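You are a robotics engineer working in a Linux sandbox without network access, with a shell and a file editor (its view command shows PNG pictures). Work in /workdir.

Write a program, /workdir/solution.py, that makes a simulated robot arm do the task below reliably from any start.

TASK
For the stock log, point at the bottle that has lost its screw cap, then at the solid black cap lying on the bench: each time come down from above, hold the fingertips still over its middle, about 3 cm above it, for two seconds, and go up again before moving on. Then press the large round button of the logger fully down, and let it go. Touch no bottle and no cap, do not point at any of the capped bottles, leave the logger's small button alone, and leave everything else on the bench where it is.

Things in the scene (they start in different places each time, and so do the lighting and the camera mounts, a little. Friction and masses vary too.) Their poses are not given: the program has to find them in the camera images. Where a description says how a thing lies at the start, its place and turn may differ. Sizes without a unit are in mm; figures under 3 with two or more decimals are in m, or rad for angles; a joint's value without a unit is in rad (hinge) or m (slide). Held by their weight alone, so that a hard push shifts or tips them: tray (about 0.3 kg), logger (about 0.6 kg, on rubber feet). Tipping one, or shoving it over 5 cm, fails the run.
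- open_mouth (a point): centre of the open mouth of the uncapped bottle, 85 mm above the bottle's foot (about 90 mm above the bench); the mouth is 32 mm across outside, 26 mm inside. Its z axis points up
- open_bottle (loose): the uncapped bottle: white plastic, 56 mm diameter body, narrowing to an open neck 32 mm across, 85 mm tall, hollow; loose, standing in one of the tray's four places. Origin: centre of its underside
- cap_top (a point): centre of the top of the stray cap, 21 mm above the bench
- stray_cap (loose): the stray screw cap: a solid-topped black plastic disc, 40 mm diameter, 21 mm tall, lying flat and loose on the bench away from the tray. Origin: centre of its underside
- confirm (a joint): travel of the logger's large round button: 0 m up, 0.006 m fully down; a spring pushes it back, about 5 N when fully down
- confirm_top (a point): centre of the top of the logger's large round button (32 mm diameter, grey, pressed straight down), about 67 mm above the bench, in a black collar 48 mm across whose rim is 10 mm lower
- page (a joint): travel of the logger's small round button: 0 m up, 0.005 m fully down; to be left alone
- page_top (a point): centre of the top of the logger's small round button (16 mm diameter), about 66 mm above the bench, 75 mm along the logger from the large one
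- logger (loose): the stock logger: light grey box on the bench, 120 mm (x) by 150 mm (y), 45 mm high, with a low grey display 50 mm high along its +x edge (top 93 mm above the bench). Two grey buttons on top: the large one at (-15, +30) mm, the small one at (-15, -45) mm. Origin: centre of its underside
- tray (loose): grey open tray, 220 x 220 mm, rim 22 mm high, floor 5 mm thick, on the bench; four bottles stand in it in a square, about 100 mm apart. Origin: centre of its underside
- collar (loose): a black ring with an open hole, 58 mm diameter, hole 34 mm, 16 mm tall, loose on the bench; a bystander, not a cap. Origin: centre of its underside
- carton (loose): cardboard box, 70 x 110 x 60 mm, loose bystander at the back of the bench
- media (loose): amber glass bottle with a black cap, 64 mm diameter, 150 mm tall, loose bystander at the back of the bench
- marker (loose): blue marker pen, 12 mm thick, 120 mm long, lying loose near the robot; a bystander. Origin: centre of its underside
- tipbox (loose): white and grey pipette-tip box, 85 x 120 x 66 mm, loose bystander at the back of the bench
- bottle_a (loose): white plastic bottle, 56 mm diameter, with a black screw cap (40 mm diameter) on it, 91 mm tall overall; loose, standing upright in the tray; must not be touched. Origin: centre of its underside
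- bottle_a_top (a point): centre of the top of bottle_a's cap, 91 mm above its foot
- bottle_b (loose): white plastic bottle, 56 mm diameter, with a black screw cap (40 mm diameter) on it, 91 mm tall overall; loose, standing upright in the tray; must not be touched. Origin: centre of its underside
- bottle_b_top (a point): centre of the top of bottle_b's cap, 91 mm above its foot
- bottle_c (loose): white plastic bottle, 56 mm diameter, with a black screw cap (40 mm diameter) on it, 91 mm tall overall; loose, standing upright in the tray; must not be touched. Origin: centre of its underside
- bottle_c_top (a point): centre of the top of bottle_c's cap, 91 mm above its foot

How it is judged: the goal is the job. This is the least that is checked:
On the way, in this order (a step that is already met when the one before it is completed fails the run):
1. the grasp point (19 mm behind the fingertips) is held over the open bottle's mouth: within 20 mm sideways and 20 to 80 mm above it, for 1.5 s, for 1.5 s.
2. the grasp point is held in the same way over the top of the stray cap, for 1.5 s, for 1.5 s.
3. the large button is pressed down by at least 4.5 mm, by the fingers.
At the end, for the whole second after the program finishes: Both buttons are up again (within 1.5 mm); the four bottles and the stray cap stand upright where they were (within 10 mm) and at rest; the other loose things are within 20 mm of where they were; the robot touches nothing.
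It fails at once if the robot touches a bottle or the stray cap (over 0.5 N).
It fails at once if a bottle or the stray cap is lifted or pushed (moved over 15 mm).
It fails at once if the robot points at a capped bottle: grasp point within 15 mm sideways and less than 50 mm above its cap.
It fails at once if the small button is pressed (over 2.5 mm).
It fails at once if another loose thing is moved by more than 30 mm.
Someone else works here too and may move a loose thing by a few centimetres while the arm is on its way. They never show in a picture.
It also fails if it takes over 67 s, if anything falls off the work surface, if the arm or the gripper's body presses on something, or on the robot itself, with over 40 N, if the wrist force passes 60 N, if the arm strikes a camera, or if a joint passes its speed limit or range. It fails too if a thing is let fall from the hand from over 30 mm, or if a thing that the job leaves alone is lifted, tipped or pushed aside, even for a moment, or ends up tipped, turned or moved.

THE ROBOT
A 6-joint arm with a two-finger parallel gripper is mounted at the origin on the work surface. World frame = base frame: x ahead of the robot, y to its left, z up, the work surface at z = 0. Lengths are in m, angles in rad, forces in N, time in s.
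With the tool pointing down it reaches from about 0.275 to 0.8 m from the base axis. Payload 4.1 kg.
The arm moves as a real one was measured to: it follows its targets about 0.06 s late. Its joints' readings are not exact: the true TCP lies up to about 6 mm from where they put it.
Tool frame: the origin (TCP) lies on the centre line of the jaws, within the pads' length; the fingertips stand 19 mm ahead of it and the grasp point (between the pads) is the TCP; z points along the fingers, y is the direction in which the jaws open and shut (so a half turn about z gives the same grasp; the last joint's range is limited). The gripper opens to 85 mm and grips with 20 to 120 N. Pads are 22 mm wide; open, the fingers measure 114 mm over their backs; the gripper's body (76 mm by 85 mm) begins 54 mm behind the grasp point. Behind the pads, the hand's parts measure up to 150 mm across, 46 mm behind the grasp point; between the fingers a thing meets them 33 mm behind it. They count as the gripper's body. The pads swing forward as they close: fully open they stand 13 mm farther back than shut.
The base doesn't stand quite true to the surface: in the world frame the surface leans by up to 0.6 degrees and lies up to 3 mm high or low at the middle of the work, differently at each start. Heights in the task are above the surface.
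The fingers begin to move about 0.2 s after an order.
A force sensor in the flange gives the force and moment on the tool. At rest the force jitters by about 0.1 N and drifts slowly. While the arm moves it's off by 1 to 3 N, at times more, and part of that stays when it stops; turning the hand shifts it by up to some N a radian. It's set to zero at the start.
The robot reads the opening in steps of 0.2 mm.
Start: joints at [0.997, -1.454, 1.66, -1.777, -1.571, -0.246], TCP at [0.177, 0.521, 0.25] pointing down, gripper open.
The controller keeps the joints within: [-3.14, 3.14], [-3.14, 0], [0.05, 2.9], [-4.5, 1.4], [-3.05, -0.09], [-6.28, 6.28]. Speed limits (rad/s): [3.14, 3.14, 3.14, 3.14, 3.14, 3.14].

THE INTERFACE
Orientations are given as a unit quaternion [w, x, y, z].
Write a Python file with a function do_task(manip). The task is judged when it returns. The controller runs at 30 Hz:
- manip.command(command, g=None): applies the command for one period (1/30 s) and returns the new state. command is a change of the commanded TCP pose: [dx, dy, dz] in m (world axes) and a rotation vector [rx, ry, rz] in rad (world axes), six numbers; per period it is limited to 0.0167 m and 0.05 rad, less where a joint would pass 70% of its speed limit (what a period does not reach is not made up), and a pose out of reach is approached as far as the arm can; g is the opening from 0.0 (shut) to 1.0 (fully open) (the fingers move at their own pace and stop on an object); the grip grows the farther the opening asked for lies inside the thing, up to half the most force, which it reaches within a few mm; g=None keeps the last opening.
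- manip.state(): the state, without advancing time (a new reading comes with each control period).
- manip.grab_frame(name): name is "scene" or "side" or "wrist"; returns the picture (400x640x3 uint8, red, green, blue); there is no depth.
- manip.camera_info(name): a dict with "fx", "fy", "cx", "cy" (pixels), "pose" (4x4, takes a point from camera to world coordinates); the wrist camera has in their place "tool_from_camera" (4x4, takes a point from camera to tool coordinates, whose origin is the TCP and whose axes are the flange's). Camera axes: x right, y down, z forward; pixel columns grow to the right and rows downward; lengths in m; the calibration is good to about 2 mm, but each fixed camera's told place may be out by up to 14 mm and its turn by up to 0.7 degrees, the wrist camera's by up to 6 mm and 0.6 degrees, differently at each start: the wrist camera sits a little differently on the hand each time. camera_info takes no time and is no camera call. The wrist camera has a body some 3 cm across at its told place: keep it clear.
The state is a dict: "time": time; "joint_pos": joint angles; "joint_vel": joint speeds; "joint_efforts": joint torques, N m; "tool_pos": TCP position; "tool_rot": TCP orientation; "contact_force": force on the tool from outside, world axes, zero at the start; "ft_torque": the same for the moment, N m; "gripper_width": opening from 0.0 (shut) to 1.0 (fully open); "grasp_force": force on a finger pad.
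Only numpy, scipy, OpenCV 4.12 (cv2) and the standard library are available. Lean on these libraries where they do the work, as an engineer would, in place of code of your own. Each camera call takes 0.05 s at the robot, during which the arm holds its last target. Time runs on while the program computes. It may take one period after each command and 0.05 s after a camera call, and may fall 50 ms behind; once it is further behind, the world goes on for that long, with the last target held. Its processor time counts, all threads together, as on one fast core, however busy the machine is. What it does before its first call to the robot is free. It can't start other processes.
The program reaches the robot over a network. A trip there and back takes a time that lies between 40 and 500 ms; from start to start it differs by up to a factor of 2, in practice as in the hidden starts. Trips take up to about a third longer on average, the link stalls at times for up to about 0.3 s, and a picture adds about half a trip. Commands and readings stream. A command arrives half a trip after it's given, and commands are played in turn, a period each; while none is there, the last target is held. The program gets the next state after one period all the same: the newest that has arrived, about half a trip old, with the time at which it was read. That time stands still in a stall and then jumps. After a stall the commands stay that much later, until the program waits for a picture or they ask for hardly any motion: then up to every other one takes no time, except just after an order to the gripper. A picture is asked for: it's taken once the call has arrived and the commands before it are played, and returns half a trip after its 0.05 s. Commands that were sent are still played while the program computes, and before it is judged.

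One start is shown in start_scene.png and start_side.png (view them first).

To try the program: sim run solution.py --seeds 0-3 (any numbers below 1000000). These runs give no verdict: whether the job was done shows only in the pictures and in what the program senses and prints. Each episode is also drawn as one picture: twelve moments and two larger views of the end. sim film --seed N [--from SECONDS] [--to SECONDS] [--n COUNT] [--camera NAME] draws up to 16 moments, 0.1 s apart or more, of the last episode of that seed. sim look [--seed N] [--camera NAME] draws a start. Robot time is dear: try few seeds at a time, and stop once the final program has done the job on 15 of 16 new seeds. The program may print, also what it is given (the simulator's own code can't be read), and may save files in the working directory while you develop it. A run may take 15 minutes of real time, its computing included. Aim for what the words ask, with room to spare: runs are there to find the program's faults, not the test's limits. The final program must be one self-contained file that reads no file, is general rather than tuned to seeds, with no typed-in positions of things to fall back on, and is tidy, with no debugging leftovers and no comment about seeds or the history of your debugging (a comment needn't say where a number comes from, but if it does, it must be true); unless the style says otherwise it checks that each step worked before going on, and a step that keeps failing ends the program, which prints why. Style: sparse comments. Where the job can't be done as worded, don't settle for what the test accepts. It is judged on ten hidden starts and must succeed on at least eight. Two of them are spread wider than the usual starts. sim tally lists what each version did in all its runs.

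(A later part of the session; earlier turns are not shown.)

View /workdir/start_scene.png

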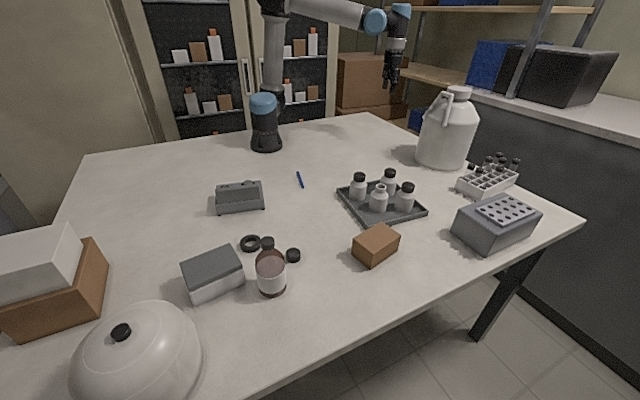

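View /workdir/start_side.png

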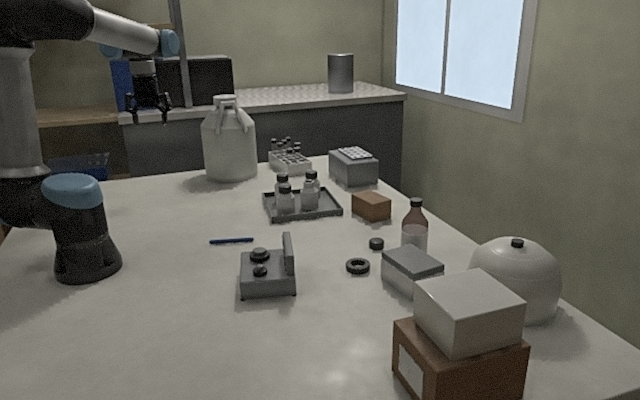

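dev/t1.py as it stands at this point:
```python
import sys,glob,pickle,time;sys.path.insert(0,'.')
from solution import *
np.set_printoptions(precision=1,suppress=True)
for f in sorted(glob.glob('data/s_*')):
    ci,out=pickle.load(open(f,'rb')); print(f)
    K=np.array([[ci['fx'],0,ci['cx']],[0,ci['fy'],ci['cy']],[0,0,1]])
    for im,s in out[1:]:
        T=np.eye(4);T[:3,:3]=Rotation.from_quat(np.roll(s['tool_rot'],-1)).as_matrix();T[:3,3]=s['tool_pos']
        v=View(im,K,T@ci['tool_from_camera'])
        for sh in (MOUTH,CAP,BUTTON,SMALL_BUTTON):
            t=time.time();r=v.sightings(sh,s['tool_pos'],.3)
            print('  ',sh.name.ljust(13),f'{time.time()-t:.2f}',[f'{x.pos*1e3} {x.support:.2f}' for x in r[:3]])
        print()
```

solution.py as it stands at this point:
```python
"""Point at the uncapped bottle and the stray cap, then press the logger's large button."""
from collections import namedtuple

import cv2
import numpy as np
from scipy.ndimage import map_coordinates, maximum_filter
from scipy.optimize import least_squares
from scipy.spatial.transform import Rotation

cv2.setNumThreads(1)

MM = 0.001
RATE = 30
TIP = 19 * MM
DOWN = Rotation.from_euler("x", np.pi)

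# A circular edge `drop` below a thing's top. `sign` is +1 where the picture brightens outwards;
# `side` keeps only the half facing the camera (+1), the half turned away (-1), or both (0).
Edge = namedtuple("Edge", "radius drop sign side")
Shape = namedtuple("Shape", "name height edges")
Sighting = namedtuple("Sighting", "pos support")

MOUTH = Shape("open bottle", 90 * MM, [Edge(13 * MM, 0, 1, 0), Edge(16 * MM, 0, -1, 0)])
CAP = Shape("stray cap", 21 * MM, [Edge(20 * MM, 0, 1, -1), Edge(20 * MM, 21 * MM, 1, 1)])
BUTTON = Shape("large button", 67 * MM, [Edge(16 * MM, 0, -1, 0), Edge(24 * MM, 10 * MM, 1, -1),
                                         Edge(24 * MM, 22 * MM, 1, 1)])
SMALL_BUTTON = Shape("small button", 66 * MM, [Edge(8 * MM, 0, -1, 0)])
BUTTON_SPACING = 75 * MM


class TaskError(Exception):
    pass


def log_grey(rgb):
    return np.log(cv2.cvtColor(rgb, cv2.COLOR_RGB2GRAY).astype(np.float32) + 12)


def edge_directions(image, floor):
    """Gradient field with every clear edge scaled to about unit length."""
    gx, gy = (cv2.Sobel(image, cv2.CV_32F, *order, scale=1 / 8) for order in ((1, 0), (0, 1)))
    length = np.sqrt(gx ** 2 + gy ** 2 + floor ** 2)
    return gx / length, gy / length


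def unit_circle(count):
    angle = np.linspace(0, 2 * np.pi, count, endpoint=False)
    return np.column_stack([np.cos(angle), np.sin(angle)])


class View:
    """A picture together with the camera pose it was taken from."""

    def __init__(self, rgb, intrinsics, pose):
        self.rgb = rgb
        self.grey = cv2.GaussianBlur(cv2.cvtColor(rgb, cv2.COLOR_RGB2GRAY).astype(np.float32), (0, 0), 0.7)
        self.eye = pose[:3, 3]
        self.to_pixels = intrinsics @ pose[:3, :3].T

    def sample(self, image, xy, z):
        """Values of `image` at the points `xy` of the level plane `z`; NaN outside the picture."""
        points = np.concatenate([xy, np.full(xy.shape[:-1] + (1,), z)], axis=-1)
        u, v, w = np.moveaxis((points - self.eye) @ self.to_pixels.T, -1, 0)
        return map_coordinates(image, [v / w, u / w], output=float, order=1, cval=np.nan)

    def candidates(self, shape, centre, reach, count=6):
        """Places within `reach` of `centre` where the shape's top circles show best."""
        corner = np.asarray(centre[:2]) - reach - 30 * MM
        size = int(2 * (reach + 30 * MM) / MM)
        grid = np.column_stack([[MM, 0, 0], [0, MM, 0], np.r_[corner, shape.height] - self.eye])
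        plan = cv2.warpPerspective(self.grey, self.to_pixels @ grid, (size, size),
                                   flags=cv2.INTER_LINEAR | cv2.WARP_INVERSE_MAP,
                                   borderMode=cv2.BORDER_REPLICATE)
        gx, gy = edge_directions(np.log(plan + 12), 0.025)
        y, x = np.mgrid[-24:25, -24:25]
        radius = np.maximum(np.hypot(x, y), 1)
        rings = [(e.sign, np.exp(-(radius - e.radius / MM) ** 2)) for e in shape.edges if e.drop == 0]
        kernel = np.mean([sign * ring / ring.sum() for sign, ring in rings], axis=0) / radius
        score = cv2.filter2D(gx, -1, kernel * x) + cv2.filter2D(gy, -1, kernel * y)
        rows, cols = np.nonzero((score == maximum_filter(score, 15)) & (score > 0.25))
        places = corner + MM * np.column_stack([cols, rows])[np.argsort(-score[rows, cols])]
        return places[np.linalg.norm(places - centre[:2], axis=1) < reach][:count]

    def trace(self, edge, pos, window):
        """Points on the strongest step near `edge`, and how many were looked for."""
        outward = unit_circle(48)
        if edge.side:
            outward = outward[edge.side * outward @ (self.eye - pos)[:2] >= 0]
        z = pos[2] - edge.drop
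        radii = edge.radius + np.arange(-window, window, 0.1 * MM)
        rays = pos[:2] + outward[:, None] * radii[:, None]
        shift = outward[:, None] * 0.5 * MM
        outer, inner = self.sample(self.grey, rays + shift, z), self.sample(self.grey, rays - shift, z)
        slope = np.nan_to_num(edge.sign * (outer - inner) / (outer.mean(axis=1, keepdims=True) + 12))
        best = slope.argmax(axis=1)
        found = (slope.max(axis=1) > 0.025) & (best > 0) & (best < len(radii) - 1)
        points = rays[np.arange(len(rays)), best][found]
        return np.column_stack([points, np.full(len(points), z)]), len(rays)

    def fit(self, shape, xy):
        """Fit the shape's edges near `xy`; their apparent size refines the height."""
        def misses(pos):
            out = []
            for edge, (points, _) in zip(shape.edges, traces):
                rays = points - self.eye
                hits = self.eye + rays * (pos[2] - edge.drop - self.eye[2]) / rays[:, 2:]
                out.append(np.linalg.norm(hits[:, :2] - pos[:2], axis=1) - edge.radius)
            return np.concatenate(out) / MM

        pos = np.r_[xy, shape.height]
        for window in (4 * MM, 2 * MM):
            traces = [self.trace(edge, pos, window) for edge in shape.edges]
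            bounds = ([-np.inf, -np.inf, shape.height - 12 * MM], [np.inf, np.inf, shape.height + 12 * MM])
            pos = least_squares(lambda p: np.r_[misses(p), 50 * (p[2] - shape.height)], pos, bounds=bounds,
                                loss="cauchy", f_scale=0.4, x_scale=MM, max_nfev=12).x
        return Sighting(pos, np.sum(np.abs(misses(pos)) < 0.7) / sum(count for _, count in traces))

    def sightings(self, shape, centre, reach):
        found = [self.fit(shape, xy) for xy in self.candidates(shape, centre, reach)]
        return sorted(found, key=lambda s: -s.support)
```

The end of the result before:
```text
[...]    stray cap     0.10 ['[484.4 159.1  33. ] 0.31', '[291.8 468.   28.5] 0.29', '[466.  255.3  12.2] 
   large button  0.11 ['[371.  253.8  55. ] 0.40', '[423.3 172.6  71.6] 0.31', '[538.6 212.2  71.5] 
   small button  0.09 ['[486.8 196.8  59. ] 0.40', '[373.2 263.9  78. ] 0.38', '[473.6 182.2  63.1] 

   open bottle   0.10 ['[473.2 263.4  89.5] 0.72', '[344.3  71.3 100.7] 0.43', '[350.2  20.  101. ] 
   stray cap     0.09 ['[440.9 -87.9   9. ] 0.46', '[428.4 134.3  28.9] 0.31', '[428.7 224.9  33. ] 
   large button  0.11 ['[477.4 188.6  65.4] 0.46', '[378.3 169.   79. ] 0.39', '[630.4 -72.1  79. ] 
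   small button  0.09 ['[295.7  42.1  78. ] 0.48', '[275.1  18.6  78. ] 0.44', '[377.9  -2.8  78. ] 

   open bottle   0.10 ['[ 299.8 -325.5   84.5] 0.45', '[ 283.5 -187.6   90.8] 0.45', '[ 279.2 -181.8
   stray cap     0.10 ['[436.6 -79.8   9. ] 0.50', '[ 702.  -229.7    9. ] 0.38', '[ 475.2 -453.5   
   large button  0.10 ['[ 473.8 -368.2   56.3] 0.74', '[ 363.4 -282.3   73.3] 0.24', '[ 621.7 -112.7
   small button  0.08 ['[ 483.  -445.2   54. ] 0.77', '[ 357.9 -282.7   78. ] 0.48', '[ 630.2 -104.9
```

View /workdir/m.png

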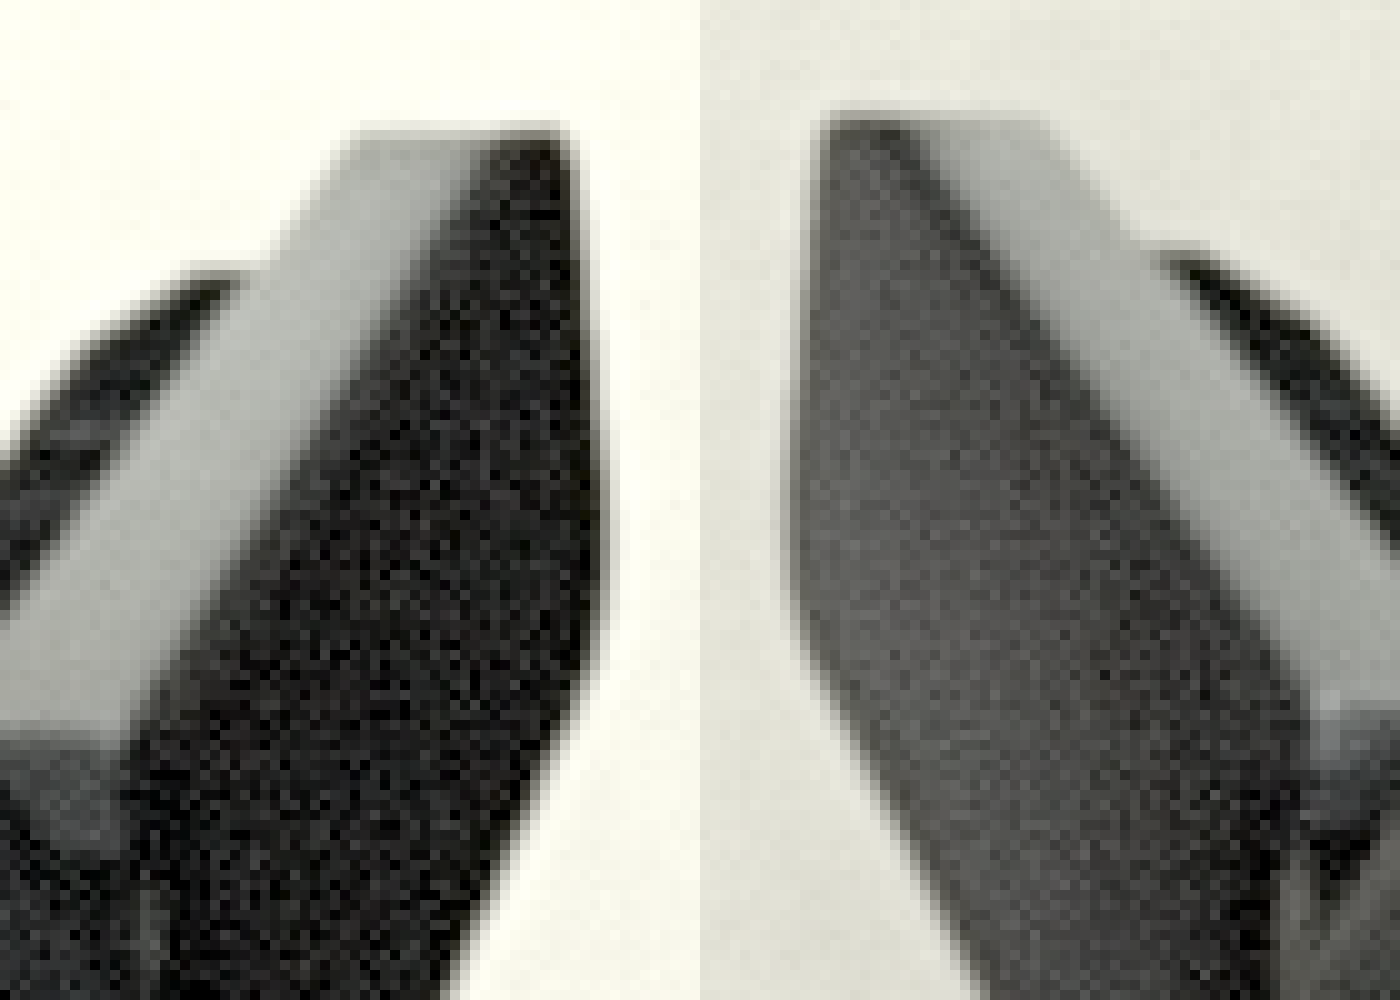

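```bash
cd /workdir; cat > solution.py <<'E'
"""Point at the uncapped bottle and the stray cap, then press the logger's large button.

Everything is found with the wrist camera, by fitting circles of known size to its pictures.
"""
from collections import namedtuple

import cv2
import numpy as np
from scipy.ndimage import map_coordinates, maximum_filter
from scipy.optimize import brute, fmin, least_squares
from scipy.spatial.transform import Rotation

cv2.setNumThreads(1)

MM = 0.001
RATE = 30
UP = np.array([0.0, 0.0, 1.0])
DOWN = Rotation.from_euler("x", np.pi)
TRIES = 3

TIP = 19 * MM
OPEN_TIP_CORNER = np.array([8, 43, 6]) * MM

SURVEY_HEIGHT = 0.38
SURVEY_ROUTES = [[(0.48, 0.33), (0.55, 0.12), (0.49, -0.09), (0.54, -0.29)],
                 [(0.40, -0.30), (0.40, 0.0), (0.38, 0.30), (0.54, 0.28), (0.61, 0.04), (0.58, -0.20)]]
TRAVEL_HEIGHT = 0.23
STAND_OFF = 65 * MM
POINT_GAP = 30 * MM
POINT_TIME = 2.0
ON_TARGET = 6 * MM

BUTTON_SPACING = 75 * MM
BUTTON_TRAVEL = 6 * MM
HEIGHT_DOUBT = 9 * MM
BOTTOMED_FORCE = 10.0

# A circular edge `drop` below a thing's top. `sign` is +1 where the picture brightens outwards;
# `side` keeps only the half facing the camera (+1), the half turned away (-1), or both (0).
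Edge = namedtuple("Edge", "radius drop sign side")
Shape = namedtuple("Shape", "name height edges")
Sighting = namedtuple("Sighting", "pos support")

# Radii are those of the visible outlines, which bevels make a little smaller than nominal.
MOUTH = Shape("open bottle", 90 * MM, (Edge(13 * MM, 0, 1, 0), Edge(16 * MM, 0, -1, 0)))
CAP = Shape("stray cap", 21 * MM, (Edge(19.2 * MM, 0, 1, -1), Edge(19.2 * MM, 21 * MM, 1, 1)))
BUTTON = Shape("large button", 67 * MM, (Edge(15.5 * MM, 0, -1, 0), Edge(23.6 * MM, 10 * MM, 1, -1),
                                         Edge(23.8 * MM, 22 * MM, 1, 1)))
SMALL_BUTTON = Shape("small button", 66 * MM, (Edge(7.7 * MM, 0, -1, 0),))


class TaskError(Exception):
    pass


def to_grey(rgb):
    return cv2.GaussianBlur(cv2.cvtColor(rgb, cv2.COLOR_RGB2GRAY).astype(np.float32), (0, 0), 0.7)


def edge_field(grey, floor):
    """Gradients, scaled so that every edge well above `floor` has about unit length."""
    gx, gy = (cv2.Sobel(grey, cv2.CV_32F, *order, scale=1 / 8) for order in ((1, 0), (0, 1)))
    length = np.sqrt(gx ** 2 + gy ** 2 + floor ** 2)
    return gx / length, gy / length


def unit_circle(count):
    angle = np.linspace(0, 2 * np.pi, count, endpoint=False)
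    return np.column_stack([np.cos(angle), np.sin(angle)])


def sideways(a, b):
    return np.linalg.norm(a[:2] - b[:2])


def at_height(pos, z):
    return np.array([pos[0], pos[1], z])


def refine_mount(pictures, intrinsics, mount):
    """Shift the told camera mount until the open fingertips' edges lie where the pictures show them."""
    gx, gy = edge_field(cv2.GaussianBlur(np.mean([to_grey(p) for p in pictures], axis=0), (0, 0), 0.8), 20)
    x, y, z = OPEN_TIP_CORNER
    inner = np.linspace([x - MM, y, z], [MM - x, y, z], 12)
    front = np.linspace([x, y + 0.5 * MM, z], [x, y + 6.5 * MM, z], 12)
    points = np.concatenate([inner, inner * [1, -1, 1], front, front * [1, -1, 1]])
    brighter = np.repeat([[-1, 0], [1, 0], [0, -1], [0, -1]], 12, axis=0)
    to_pixels = intrinsics @ mount[:3, :3].T

    def mismatch(shift):
        u, v, w = to_pixels @ (points - mount[:3, 3] - shift * MM).T
        seen = [map_coordinates(g, [v / w, u / w], order=1) for g in (gx, gy)]
        return -np.mean(np.sum(brighter.T * seen, axis=0))

    coarse = brute(mismatch, [slice(-8, 8.1, 1), slice(-8, 8.1, 1), slice(-6, 6.1, 3)], finish=None)
    shift = fmin(mismatch, coarse, initial_simplex=coarse + np.eye(4, 3), xtol=0.05, disp=False)
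    if mismatch(shift) > -0.2:
        print("fingertips not seen clearly: keeping the told camera mount")
        return mount
    refined = mount.copy()
    refined[:3, 3] += shift * MM
    return refined


class View:
    """A picture together with the camera pose it was taken from."""

    def __init__(self, rgb, intrinsics, pose):
        self.grey = to_grey(rgb)
        self.redness = (rgb[..., 0] - rgb[..., 2].astype(np.float32)) / (self.grey + 12)
        self.eye = pose[:3, 3]
        self.focal = intrinsics[0, 0]
        self.to_pixels = intrinsics @ pose[:3, :3].T

    def sample(self, image, xy, z):
        """Values of `image` at the points `xy` of the level plane `z`; NaN outside the picture."""
        points = np.concatenate([xy, np.full(xy.shape[:-1] + (1,), z)], axis=-1)
        u, v, w = np.moveaxis((points - self.eye) @ self.to_pixels.T, -1, 0)
        return map_coordinates(image, [v / w, u / w], output=float, order=1, cval=np.nan)

    def level(self, image, pos, radii, percentile=50):
        """A percentile of `image` over circles around `pos`."""
        values = self.sample(image, pos[:2] + np.multiply.outer(radii, unit_circle(32)) * MM, pos[2])
        return np.nanpercentile(values, percentile) if np.isfinite(values).any() else np.nan

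    def candidates(self, shape, centre, reach, count):
        """Places within `reach` of `centre` where the shape's top circles show best."""
        corner = centre[:2] - reach - 30 * MM
        size = int(2 * (reach + 30 * MM) / MM)
        grid = np.column_stack([[MM, 0, 0], [0, MM, 0], at_height(corner, shape.height) - self.eye])
        plan = cv2.warpPerspective(self.grey, self.to_pixels @ grid, (size, size),
                                   flags=cv2.INTER_LINEAR | cv2.WARP_INVERSE_MAP,
                                   borderMode=cv2.BORDER_REPLICATE)
        gx, gy = edge_field(np.log(plan + 12), 0.025)
        y, x = np.mgrid[-24:25, -24:25]
        radius = np.maximum(np.hypot(x, y), 1)
        rings = [(e.sign, np.exp(-(radius - e.radius / MM) ** 2)) for e in shape.edges if e.drop == 0]
        kernel = np.mean([sign * ring / ring.sum() for sign, ring in rings], axis=0) / radius
        score = cv2.filter2D(gx, -1, kernel * x) + cv2.filter2D(gy, -1, kernel * y)
        rows, cols = np.nonzero((score == maximum_filter(score, 15)) & (score > 0.3))
        places = corner + MM * np.column_stack([cols, rows])[np.argsort(-score[rows, cols])]
        return places[np.linalg.norm(places - centre[:2], axis=1) < reach][:count]

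    def trace(self, edge, pos, window):
        """Points on the strongest step near `edge`, and how many were looked for."""
        outward = unit_circle(48)
        if edge.side:
            outward = outward[edge.side * outward @ (self.eye - pos)[:2] >= 0]
        z = pos[2] - edge.drop
        radii = edge.radius + np.arange(-window, window, 0.1 * MM)
        rays = pos[:2] + outward[:, None] * radii[:, None]
        outer, inner = (self.sample(self.grey, rays + outward[:, None] * d, z) for d in (MM / 2, -MM / 2))
        slope = np.nan_to_num(edge.sign * (outer - inner) / (outer.mean(axis=1, keepdims=True) + 12))
        best = slope.argmax(axis=1)
        found = (slope.max(axis=1) > 0.025) & (best > 0) & (best < len(radii) - 1)
        points = rays[np.arange(len(rays)), best][found]
        return np.column_stack([points, np.full(len(points), z)]), len(rays)

    def fit(self, shape, xy):
        """Fit the shape's edges near `xy`; their apparent size refines the height."""
        pixel = (self.eye[2] - shape.height) / self.focal
        slack = np.array([np.inf, np.inf, 14 * MM])
        pos = start = at_height(xy, shape.height)

        def misses(guess):
            out = []
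            for edge, (points, _) in zip(shape.edges, traces):
                rays = points - self.eye
                hits = self.eye + rays * (guess[2] - edge.drop - self.eye[2]) / rays[:, 2:]
                out.append(np.linalg.norm(hits[:, :2] - guess[:2], axis=1) - edge.radius)
            return np.concatenate(out) / pixel

        for window in (5 * MM, 3 * MM, 2 * MM):
            traces = [self.trace(edge, pos, window) for edge in shape.edges]
            pos = least_squares(lambda p: np.r_[misses(p), (p[2] - shape.height) / slack[2]], pos,
                                bounds=(start - slack, start + slack), loss="cauchy", f_scale=0.8,
                                x_scale=MM, max_nfev=8).x
        return Sighting(pos, np.sum(np.abs(misses(pos)) < 1.2) / sum(count for _, count in traces))

    def plausible(self, shape, pos):
        """Tell a target from things with a like outline by its shading and its surroundings."""
        bench = np.percentile(self.grey[::4, ::4], 70)
        if shape is MOUTH:
            rim = self.level(self.grey, pos, [14.5], 25)
            return rim > 0.7 * bench and rim > 1.1 * self.level(self.grey, pos, [3, 6, 9])
        if shape is CAP:
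            around = self.level(self.grey, pos, [28, 32, 36], 60)
            amber = self.level(self.redness, pos, [28, 32, 36]) - np.median(self.redness[::4, ::4])
            return around > 0.6 * bench and amber < 0.15 and self.level(self.grey, pos, [17], 30) < 0.85 * around
        return self.level(self.grey, pos, [4, 8, 12]) > 1.1 * self.level(self.grey, pos, [18], 30)

    def small_button_beside(self, pos):
        return any(abs(sideways(xy, pos) - BUTTON_SPACING) < 6 * MM and self.fit(SMALL_BUTTON, xy).support > 0.7
                   for xy in self.candidates(SMALL_BUTTON, pos, BUTTON_SPACING + 6 * MM, 5))

    def find(self, shape, centre, reach, min_support):
        """Sightings of `shape` within `reach` of `centre`, best first."""
        fits = [self.fit(shape, xy) for xy in self.candidates(shape, centre, reach, 6)]
        good = [s for s in fits if s.support >= min_support and self.plausible(shape, s.pos)]
        return sorted(good, key=lambda s: -s.support)


class Arm:
    """Smooth straight moves with the tool pointing down, each checked for arrival."""

    def __init__(self, manip):
        self.manip = manip
        self.state = manip.state()
        self.target, self.target_rot = self.measured()

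    def measured(self):
        return np.array(self.state["tool_pos"]), Rotation.from_quat(np.roll(self.state["tool_rot"], -1))

    def step(self, shift=(0, 0, 0), turn=(0, 0, 0), opening=None):
        self.state = self.manip.command(np.r_[shift, turn], opening)
        self.target = self.target + shift
        self.target_rot = Rotation.from_rotvec(turn) * self.target_rot

    def wait(self, seconds):
        until = self.state["time"] + seconds
        while self.state["time"] < until:
            self.step()

    def arrived(self):
        for _ in range(int(1.5 * RATE)):
            pos, rot = self.measured()
            if (np.linalg.norm(pos - self.target) < 0.4 * MM and (rot * DOWN.inv()).magnitude() < 0.003
                    and np.abs(self.state["joint_vel"]).max() < 0.015):
                return True
            self.step()
        return False

    def move(self, goal, speed=0.22):
        for _ in range(TRIES):
            shift, turn = goal - self.target, (DOWN * self.target_rot.inv()).as_rotvec()
            length = np.linalg.norm(shift)
            seconds = max(length / speed, np.sqrt(length / 0.18), np.linalg.norm(turn) / 0.7, 0.1)
            t = np.linspace(0, 1, int(np.ceil(seconds * RATE)) + 1)
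            for share in np.diff(t ** 3 * (10 - 15 * t + 6 * t ** 2)):
                self.step(shift * share, turn * share)
            if self.arrived():
                return
            self.target, self.target_rot = self.measured()
        raise TaskError(f"the arm does not reach {np.round(goal, 3)}")

    def rise(self):
        if self.target[2] < TRAVEL_HEIGHT - MM:
            self.move(at_height(self.target, TRAVEL_HEIGHT))

    def picture(self):
        """The wrist picture and the tool pose it was taken from."""
        rgb = self.manip.grab_frame("wrist")
        self.state = self.manip.state()
        pos, rot = self.measured()
        pose = np.eye(4)
        pose[:3, :3], pose[:3, 3] = rot.as_matrix(), pos
        return rgb, pose

    def feel_down(self, lowest):
        """Creep down to a firm stop, or to `lowest`; returns the heights and upward forces on the way."""
        rest = []
        for _ in range(6):
            self.step()
            rest.append(self.state["contact_force"][2])
        record = []
        for _ in range(12 * RATE):
            z, force = self.state["tool_pos"][2], self.state["contact_force"][2] - np.median(rest)
            record.append((z, force))
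            if force > BOTTOMED_FORCE or z < lowest:
                break
            # The target never leads the last reading by much, which caps the force however late that is.
            self.step(-UP * np.clip(self.target[2] - (z - 1.2 * MM), 0, 0.2 * MM))
        return np.transpose(record)


class Job:
    def __init__(self, manip):
        self.arm = Arm(manip)
        info = manip.camera_info("wrist")
        self.intrinsics = np.array([[info["fx"], 0, info["cx"]], [0, info["fy"], info["cy"]], [0, 0, 1]])
        self.mount = np.array(info["tool_from_camera"])
        self.overviews = []

    def view(self, rgb, tool_pose):
        return View(rgb, self.intrinsics, tool_pose @ self.mount)

    def survey(self, route):
        self.arm.rise()
        self.overviews = []
        for stop in route:
            self.arm.move(at_height(stop, SURVEY_HEIGHT))
            self.overviews.append(self.arm.picture())

    def leads(self, shape):
        """Likely places of `shape` in the survey; those seen well in several pictures come first."""
        seen = []
        for rgb, tool_pose in self.overviews:
            view = self.view(rgb, tool_pose)
            seen += [s for s in view.find(shape, tool_pose[:3, 3], 0.3, 0.55)
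                     if 0.27 < np.linalg.norm(s.pos[:2]) < 0.76
                     and (shape is not BUTTON or view.small_button_beside(s.pos))]
        seen.sort(key=lambda s: -s.support)
        groups = []
        for s in seen:
            if all(sideways(s.pos, group[0].pos) > 25 * MM for group in groups):
                groups.append([t for t in seen if sideways(t.pos, s.pos) <= 25 * MM])
        groups.sort(key=lambda group: -sum(s.support - 0.5 for s in group))
        return [group[0].pos for group in groups]

    def look(self, shape, near, reach, min_support):
        found = self.view(*self.arm.picture()).find(shape, near, reach, min_support)
        return found[0].pos if found else None

    def locate(self, shape):
        """Find the target afresh from straight above, as it may have been moved since the survey."""
        for route in (None, *reversed(SURVEY_ROUTES)):
            if route:
                print(f"{shape.name} not found: surveying again")
                self.survey(route)
            for lead in self.leads(shape)[:2]:
                self.arm.move(at_height(lead, TRAVEL_HEIGHT))
                pos = self.look(shape, lead, 100 * MM, 0.62)
                if pos is not None:
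                    return pos
        raise TaskError(f"cannot find the {shape.name}")

    def approach(self, shape):
        """Come straight down to the stand-off and return the target as measured from there."""
        for _ in range(TRIES):
            rough = self.locate(shape)
            self.arm.move(at_height(rough, TRAVEL_HEIGHT))
            self.arm.move(rough + UP * (TIP + STAND_OFF))
            pos = self.look(shape, rough, 10 * MM, 0.55)
            if pos is not None:
                self.arm.move(at_height(pos, self.arm.target[2]))
                return pos
            print(f"the {shape.name} is no longer under the fingers: going up to look again")
            self.arm.rise()
        raise TaskError(f"cannot get above the {shape.name}")

    def still_at(self, shape, pos):
        return self.look(shape, pos, ON_TARGET, 0.4) is not None

    def point_at(self, shape):
        for _ in range(TRIES):
            pos = self.approach(shape)
            self.arm.move(pos + UP * (TIP + POINT_GAP), speed=0.06)
            self.arm.wait(POINT_TIME)
            on_target = self.still_at(shape, pos)
            self.arm.rise()
            if on_target:
                print(f"pointed at the {shape.name} at {np.round(pos, 4)}")
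                return
            print(f"the {shape.name} was not under the fingers at the end of the hold")
        raise TaskError(f"cannot hold the fingers over the {shape.name}")

    def press_button(self):
        for _ in range(TRIES):
            pos = self.approach(BUTTON)
            touch = pos + UP * TIP
            self.arm.move(touch + UP * HEIGHT_DOUBT, speed=0.06)
            heights, forces = self.arm.feel_down(touch[2] - BUTTON_TRAVEL - HEIGHT_DOUBT)
            self.arm.wait(0.3)
            self.arm.move(touch + UP * STAND_OFF, speed=0.06)
            # A full press meets the spring's few newtons first and the end stop after that.
            spring = forces[np.abs(heights - heights[-1] - BUTTON_TRAVEL / 3) < 1.2 * MM]
            bottomed = forces[-1] > BOTTOMED_FORCE and spring.size > 0 and np.median(spring) > 1.5
            on_target = self.still_at(BUTTON, pos)
            self.arm.rise()
            if bottomed and on_target:
                print(f"pressed the large button at {np.round(pos, 4)} down to {heights[-1] - TIP:.4f}")
                return
            print("the press did not end on the large button's stop")
        raise TaskError("cannot press the large button fully down")

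    def run(self):
        first, _ = self.arm.picture()
        self.survey(SURVEY_ROUTES[0])
        self.mount = refine_mount([first] + [rgb for rgb, _ in self.overviews], self.intrinsics, self.mount)
        self.arm.step(opening=0.0)
        self.point_at(MOUTH)
        self.point_at(CAP)
        self.press_button()


def do_task(manip):
    job = Job(manip)
    try:
        job.run()
    except TaskError as error:
        print(f"giving up: {error}")
E
cat > dev/t1.py <<'E'
import sys,glob,pickle,time;sys.path.insert(0,'.')
from solution import *
np.set_printoptions(precision=1,suppress=True)
def tool(s):
    T=np.eye(4);T[:3,:3]=Rotation.from_quat(np.roll(s['tool_rot'],-1)).as_matrix();T[:3,3]=s['tool_pos'];return T
for f in sorted(glob.glob('data/[sc]_*')):
    ci,out=pickle.load(open(f,'rb')); print(f)
    K=np.array([[ci['fx'],0,ci['cx']],[0,ci['fy'],ci['cy']],[0,0,1]])
    t=time.time();M=refine_mount([o[0] for o in out[:2]],K,ci['tool_from_camera']);print((M-ci['tool_from_camera'])[:3,3]*1e3,time.time()-t)
    for im,s in out[1:]:
        v=View(im,K,tool(s)@M); print(' view',s['tool_pos']*1e3)
        for sh in (MOUTH,CAP,BUTTON):
            t=time.time();r=v.find(sh,s['tool_pos'],.3,.4)
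            if r: print('    ',sh.name.ljust(13),f'{time.time()-t:.2f}',[f'{x.pos*1e3} {x.support:.2f} {v.small_button_beside(x.pos) if sh is BUTTON else ""}' for x in r[:3]])
E
python3 dev/t1.py
```

```text
data/c_0.pkl
[ 3.3 -2.3  2.2] 0.04852890968322754
 view [399. 246. 230.]
     open bottle   0.08 ['[402.1 249.5  87.7] 0.84 ']
     large button  0.11 ['[435.3 359.5  63.7] 0.48 False']
 view [399. 246. 180.]
     open bottle   0.07 ['[402.9 249.1  90.3] 0.89 ']
     large button  0.11 ['[435.3 359.1  72.1] 0.53 False']
 view [399. 246. 139.]
     open bottle   0.07 ['[403.4 248.9  91.6] 0.62 ']
     stray cap     0.09 ['[379.6 249.3   7. ] 0.44 ']
     large button  0.12 ['[435.4 357.6  80.5] 0.42 False']
 view [ 578. -143.  230.]
     stray cap     0.10 ['[ 580.9 -145.2    7. ] 0.77 ', '[ 591.9 -158.7   12.5] 0.50 ']
     large button  0.11 ['[ 514.5 -330.7   59. ] 0.69 False', '[388.2 -27.1  54.5] 0.49 False']
 view [ 578. -143.  120.]
     stray cap     0.10 ['[ 584.6 -146.3   17.6] 0.83 ']
 view [ 578. -143.   70.]
     stray cap     0.10 ['[ 584.5 -146.8   17.5] 0.73 ']
 view [ 509. -327.  230.]
     stray cap     0.10 ['[ 581.6 -137.6   11.2] 0.94 ', '[ 512.4 -410.9    7. ] 0.50 ', '[ 440.5 -117.5   12.9] 0.46 ']
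     large button  0.11 ['[ 514.6 -324.3   64.4] 0.92 True', '[ 465.7 -159.2   69.2] 0.46 False', '[ 337.6 -444.4   76.2] 0.43 False']
 view [ 509. -327.  160.]
     open bottle   0.08 ['[ 481.8 -177.1   91.4] 0.46 ']
     stray cap     0.09 ['[ 582.2 -137.6   12.9] 0.94 ', '[ 508.8 -416.     7. ] 0.62 ', '[ 452.5 -135.7   35. ] 0.52 ']
     large button  0.10 ['[ 515.  -325.    64.6] 0.78 True']
 view [ 509. -327.  160.]
     stray cap     0.08 ['[ 522.6 -399.7   12.4] 0.88 ']
     large button  0.10 ['[ 517.3 -322.9   63.8] 0.85 True']
 view [ 509. -327.  160.]
     large button  0.10 ['[ 516.2 -327.8   64.5] 0.84 False']
 view [ 509. -327.  126.]
     stray cap     0.09 ['[ 506.  -419.7    7. ] 0.56 ']
     large button  0.10 ['[ 514.7 -325.4   64. ] 0.72 True']
 view [ 509. -327.   98.]
     stray cap     0.09 ['[ 509.  -416.8   32.2] 0.54 ']
     large button  0.11 ['[ 515.1 -325.7   65.3] 0.50 True']
 view [ 509.1 -327.1   81.9]
     stray cap     0.10 ['[ 507.2 -419.4   29.2] 0.58 ']
     large button  0.11 ['[ 515.8 -326.    61.1] 0.44 True']
data/s_1799223572_988.pkl
[ 4.6 -1.5 -0.3] 0.04462766647338867
 view [500. 280. 380.]
     open bottle   0.05 ['[407.2 157.1  88.4] 0.93 ']
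     stray cap     0.10 ['[522.4 224.2  35. ] 0.54 ', '[397.3 254.1  35. ] 0.54 ', '[286.6 451.8  35. ] 0.48 ']
 view [560.   0. 380.]
     open bottle   0.10 ['[403.8 160.1  86. ] 0.90 ']
     stray cap     0.10 ['[558.1 -37.1   7. ] 1.00 ', '[568.4 252.3  35. ] 0.50 ', '[ 455.8 -202.1   10.6] 0.46 ']
     large button  0.10 ['[ 440.3 -116.3   56. ] 0.94 True', '[ 532.7 -245.3   73. ] 0.42 False']
 view [ 540. -280.  380.]
     stray cap     0.09 ['[557.3 -30.    7. ] 0.98 ', '[ 516.1 -169.8   27. ] 0.52 ', '[ 453.8 -176.     7. ] 0.50 ']
     large button  0.11 ['[ 438.4 -108.    53. ] 0.95 False', '[ 531.2 -274.9   81. ] 0.56 False', '[ 259.3 -311.9   65.4] 0.51 False']
data/s_1799223573_43.pkl
[ 3.3 -2.3  2.2] 0.0481107234954834
 view [500. 280. 380.]
     open bottle   0.06 ['[400.  248.1  87.2] 0.89 ']
     stray cap     0.10 ['[528.6 297.7  23.7] 0.52 ', '[509.3 149.6  14. ] 0.42 ']
     large button  0.12 ['[422.6 352.2  53. ] 0.55 False']
 view [560.   0. 380.]
     stray cap     0.10 ['[ 583.9 -147.5    7. ] 0.96 ', '[421.  203.2  33.2] 0.60 ']
     large button  0.11 ['[467.2 221.9  53. ] 0.57 False']
 view [ 540. -280.  380.]
     stray cap     0.10 ['[ 580.7 -141.1   14.7] 0.90 ', '[ 589.2 -160.    26.9] 0.62 ', '[ 513.3 -410.8    7. ] 0.50 ']
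     large button  0.11 ['[ 513.8 -323.8   62.1] 0.98 True', '[ 467.5 -149.5   81. ] 0.52 False', '[ 343.3 -299.4   53. ] 0.42 False']
data/s_1799223573_828.pkl
[2.4 3.6 1.3] 0.04111337661743164
 view [500. 280. 380.]
     open bottle   0.06 ['[478.6 256.8  79.2] 0.78 ']
     large button  0.11 ['[372.3 250.5  53. ] 0.56 False', '[423.9 248.2  80.6] 0.44 False']
 view [560.   0. 380.]
     open bottle   0.11 ['[475.3 260.1  87.8] 0.97 ']
     stray cap     0.09 ['[442.2 -92.    7. ] 0.98 ']
     large button  0.11 ['[474.4 189.9  53. ] 0.59 False', '[365.8 175.2  55.1] 0.58 False', '[630.7 -75.   81. ] 0.45 False']
 view [ 540. -280.  380.]
     stray cap     0.10 ['[438.2 -82.4   7. ] 1.00 ', '[452.4 -97.2  17.5] 0.52 ']
     large button  0.12 ['[ 478.9 -370.2   63.9] 0.94 True', '[ 254.5 -271.2   81. ] 0.41 False']
```

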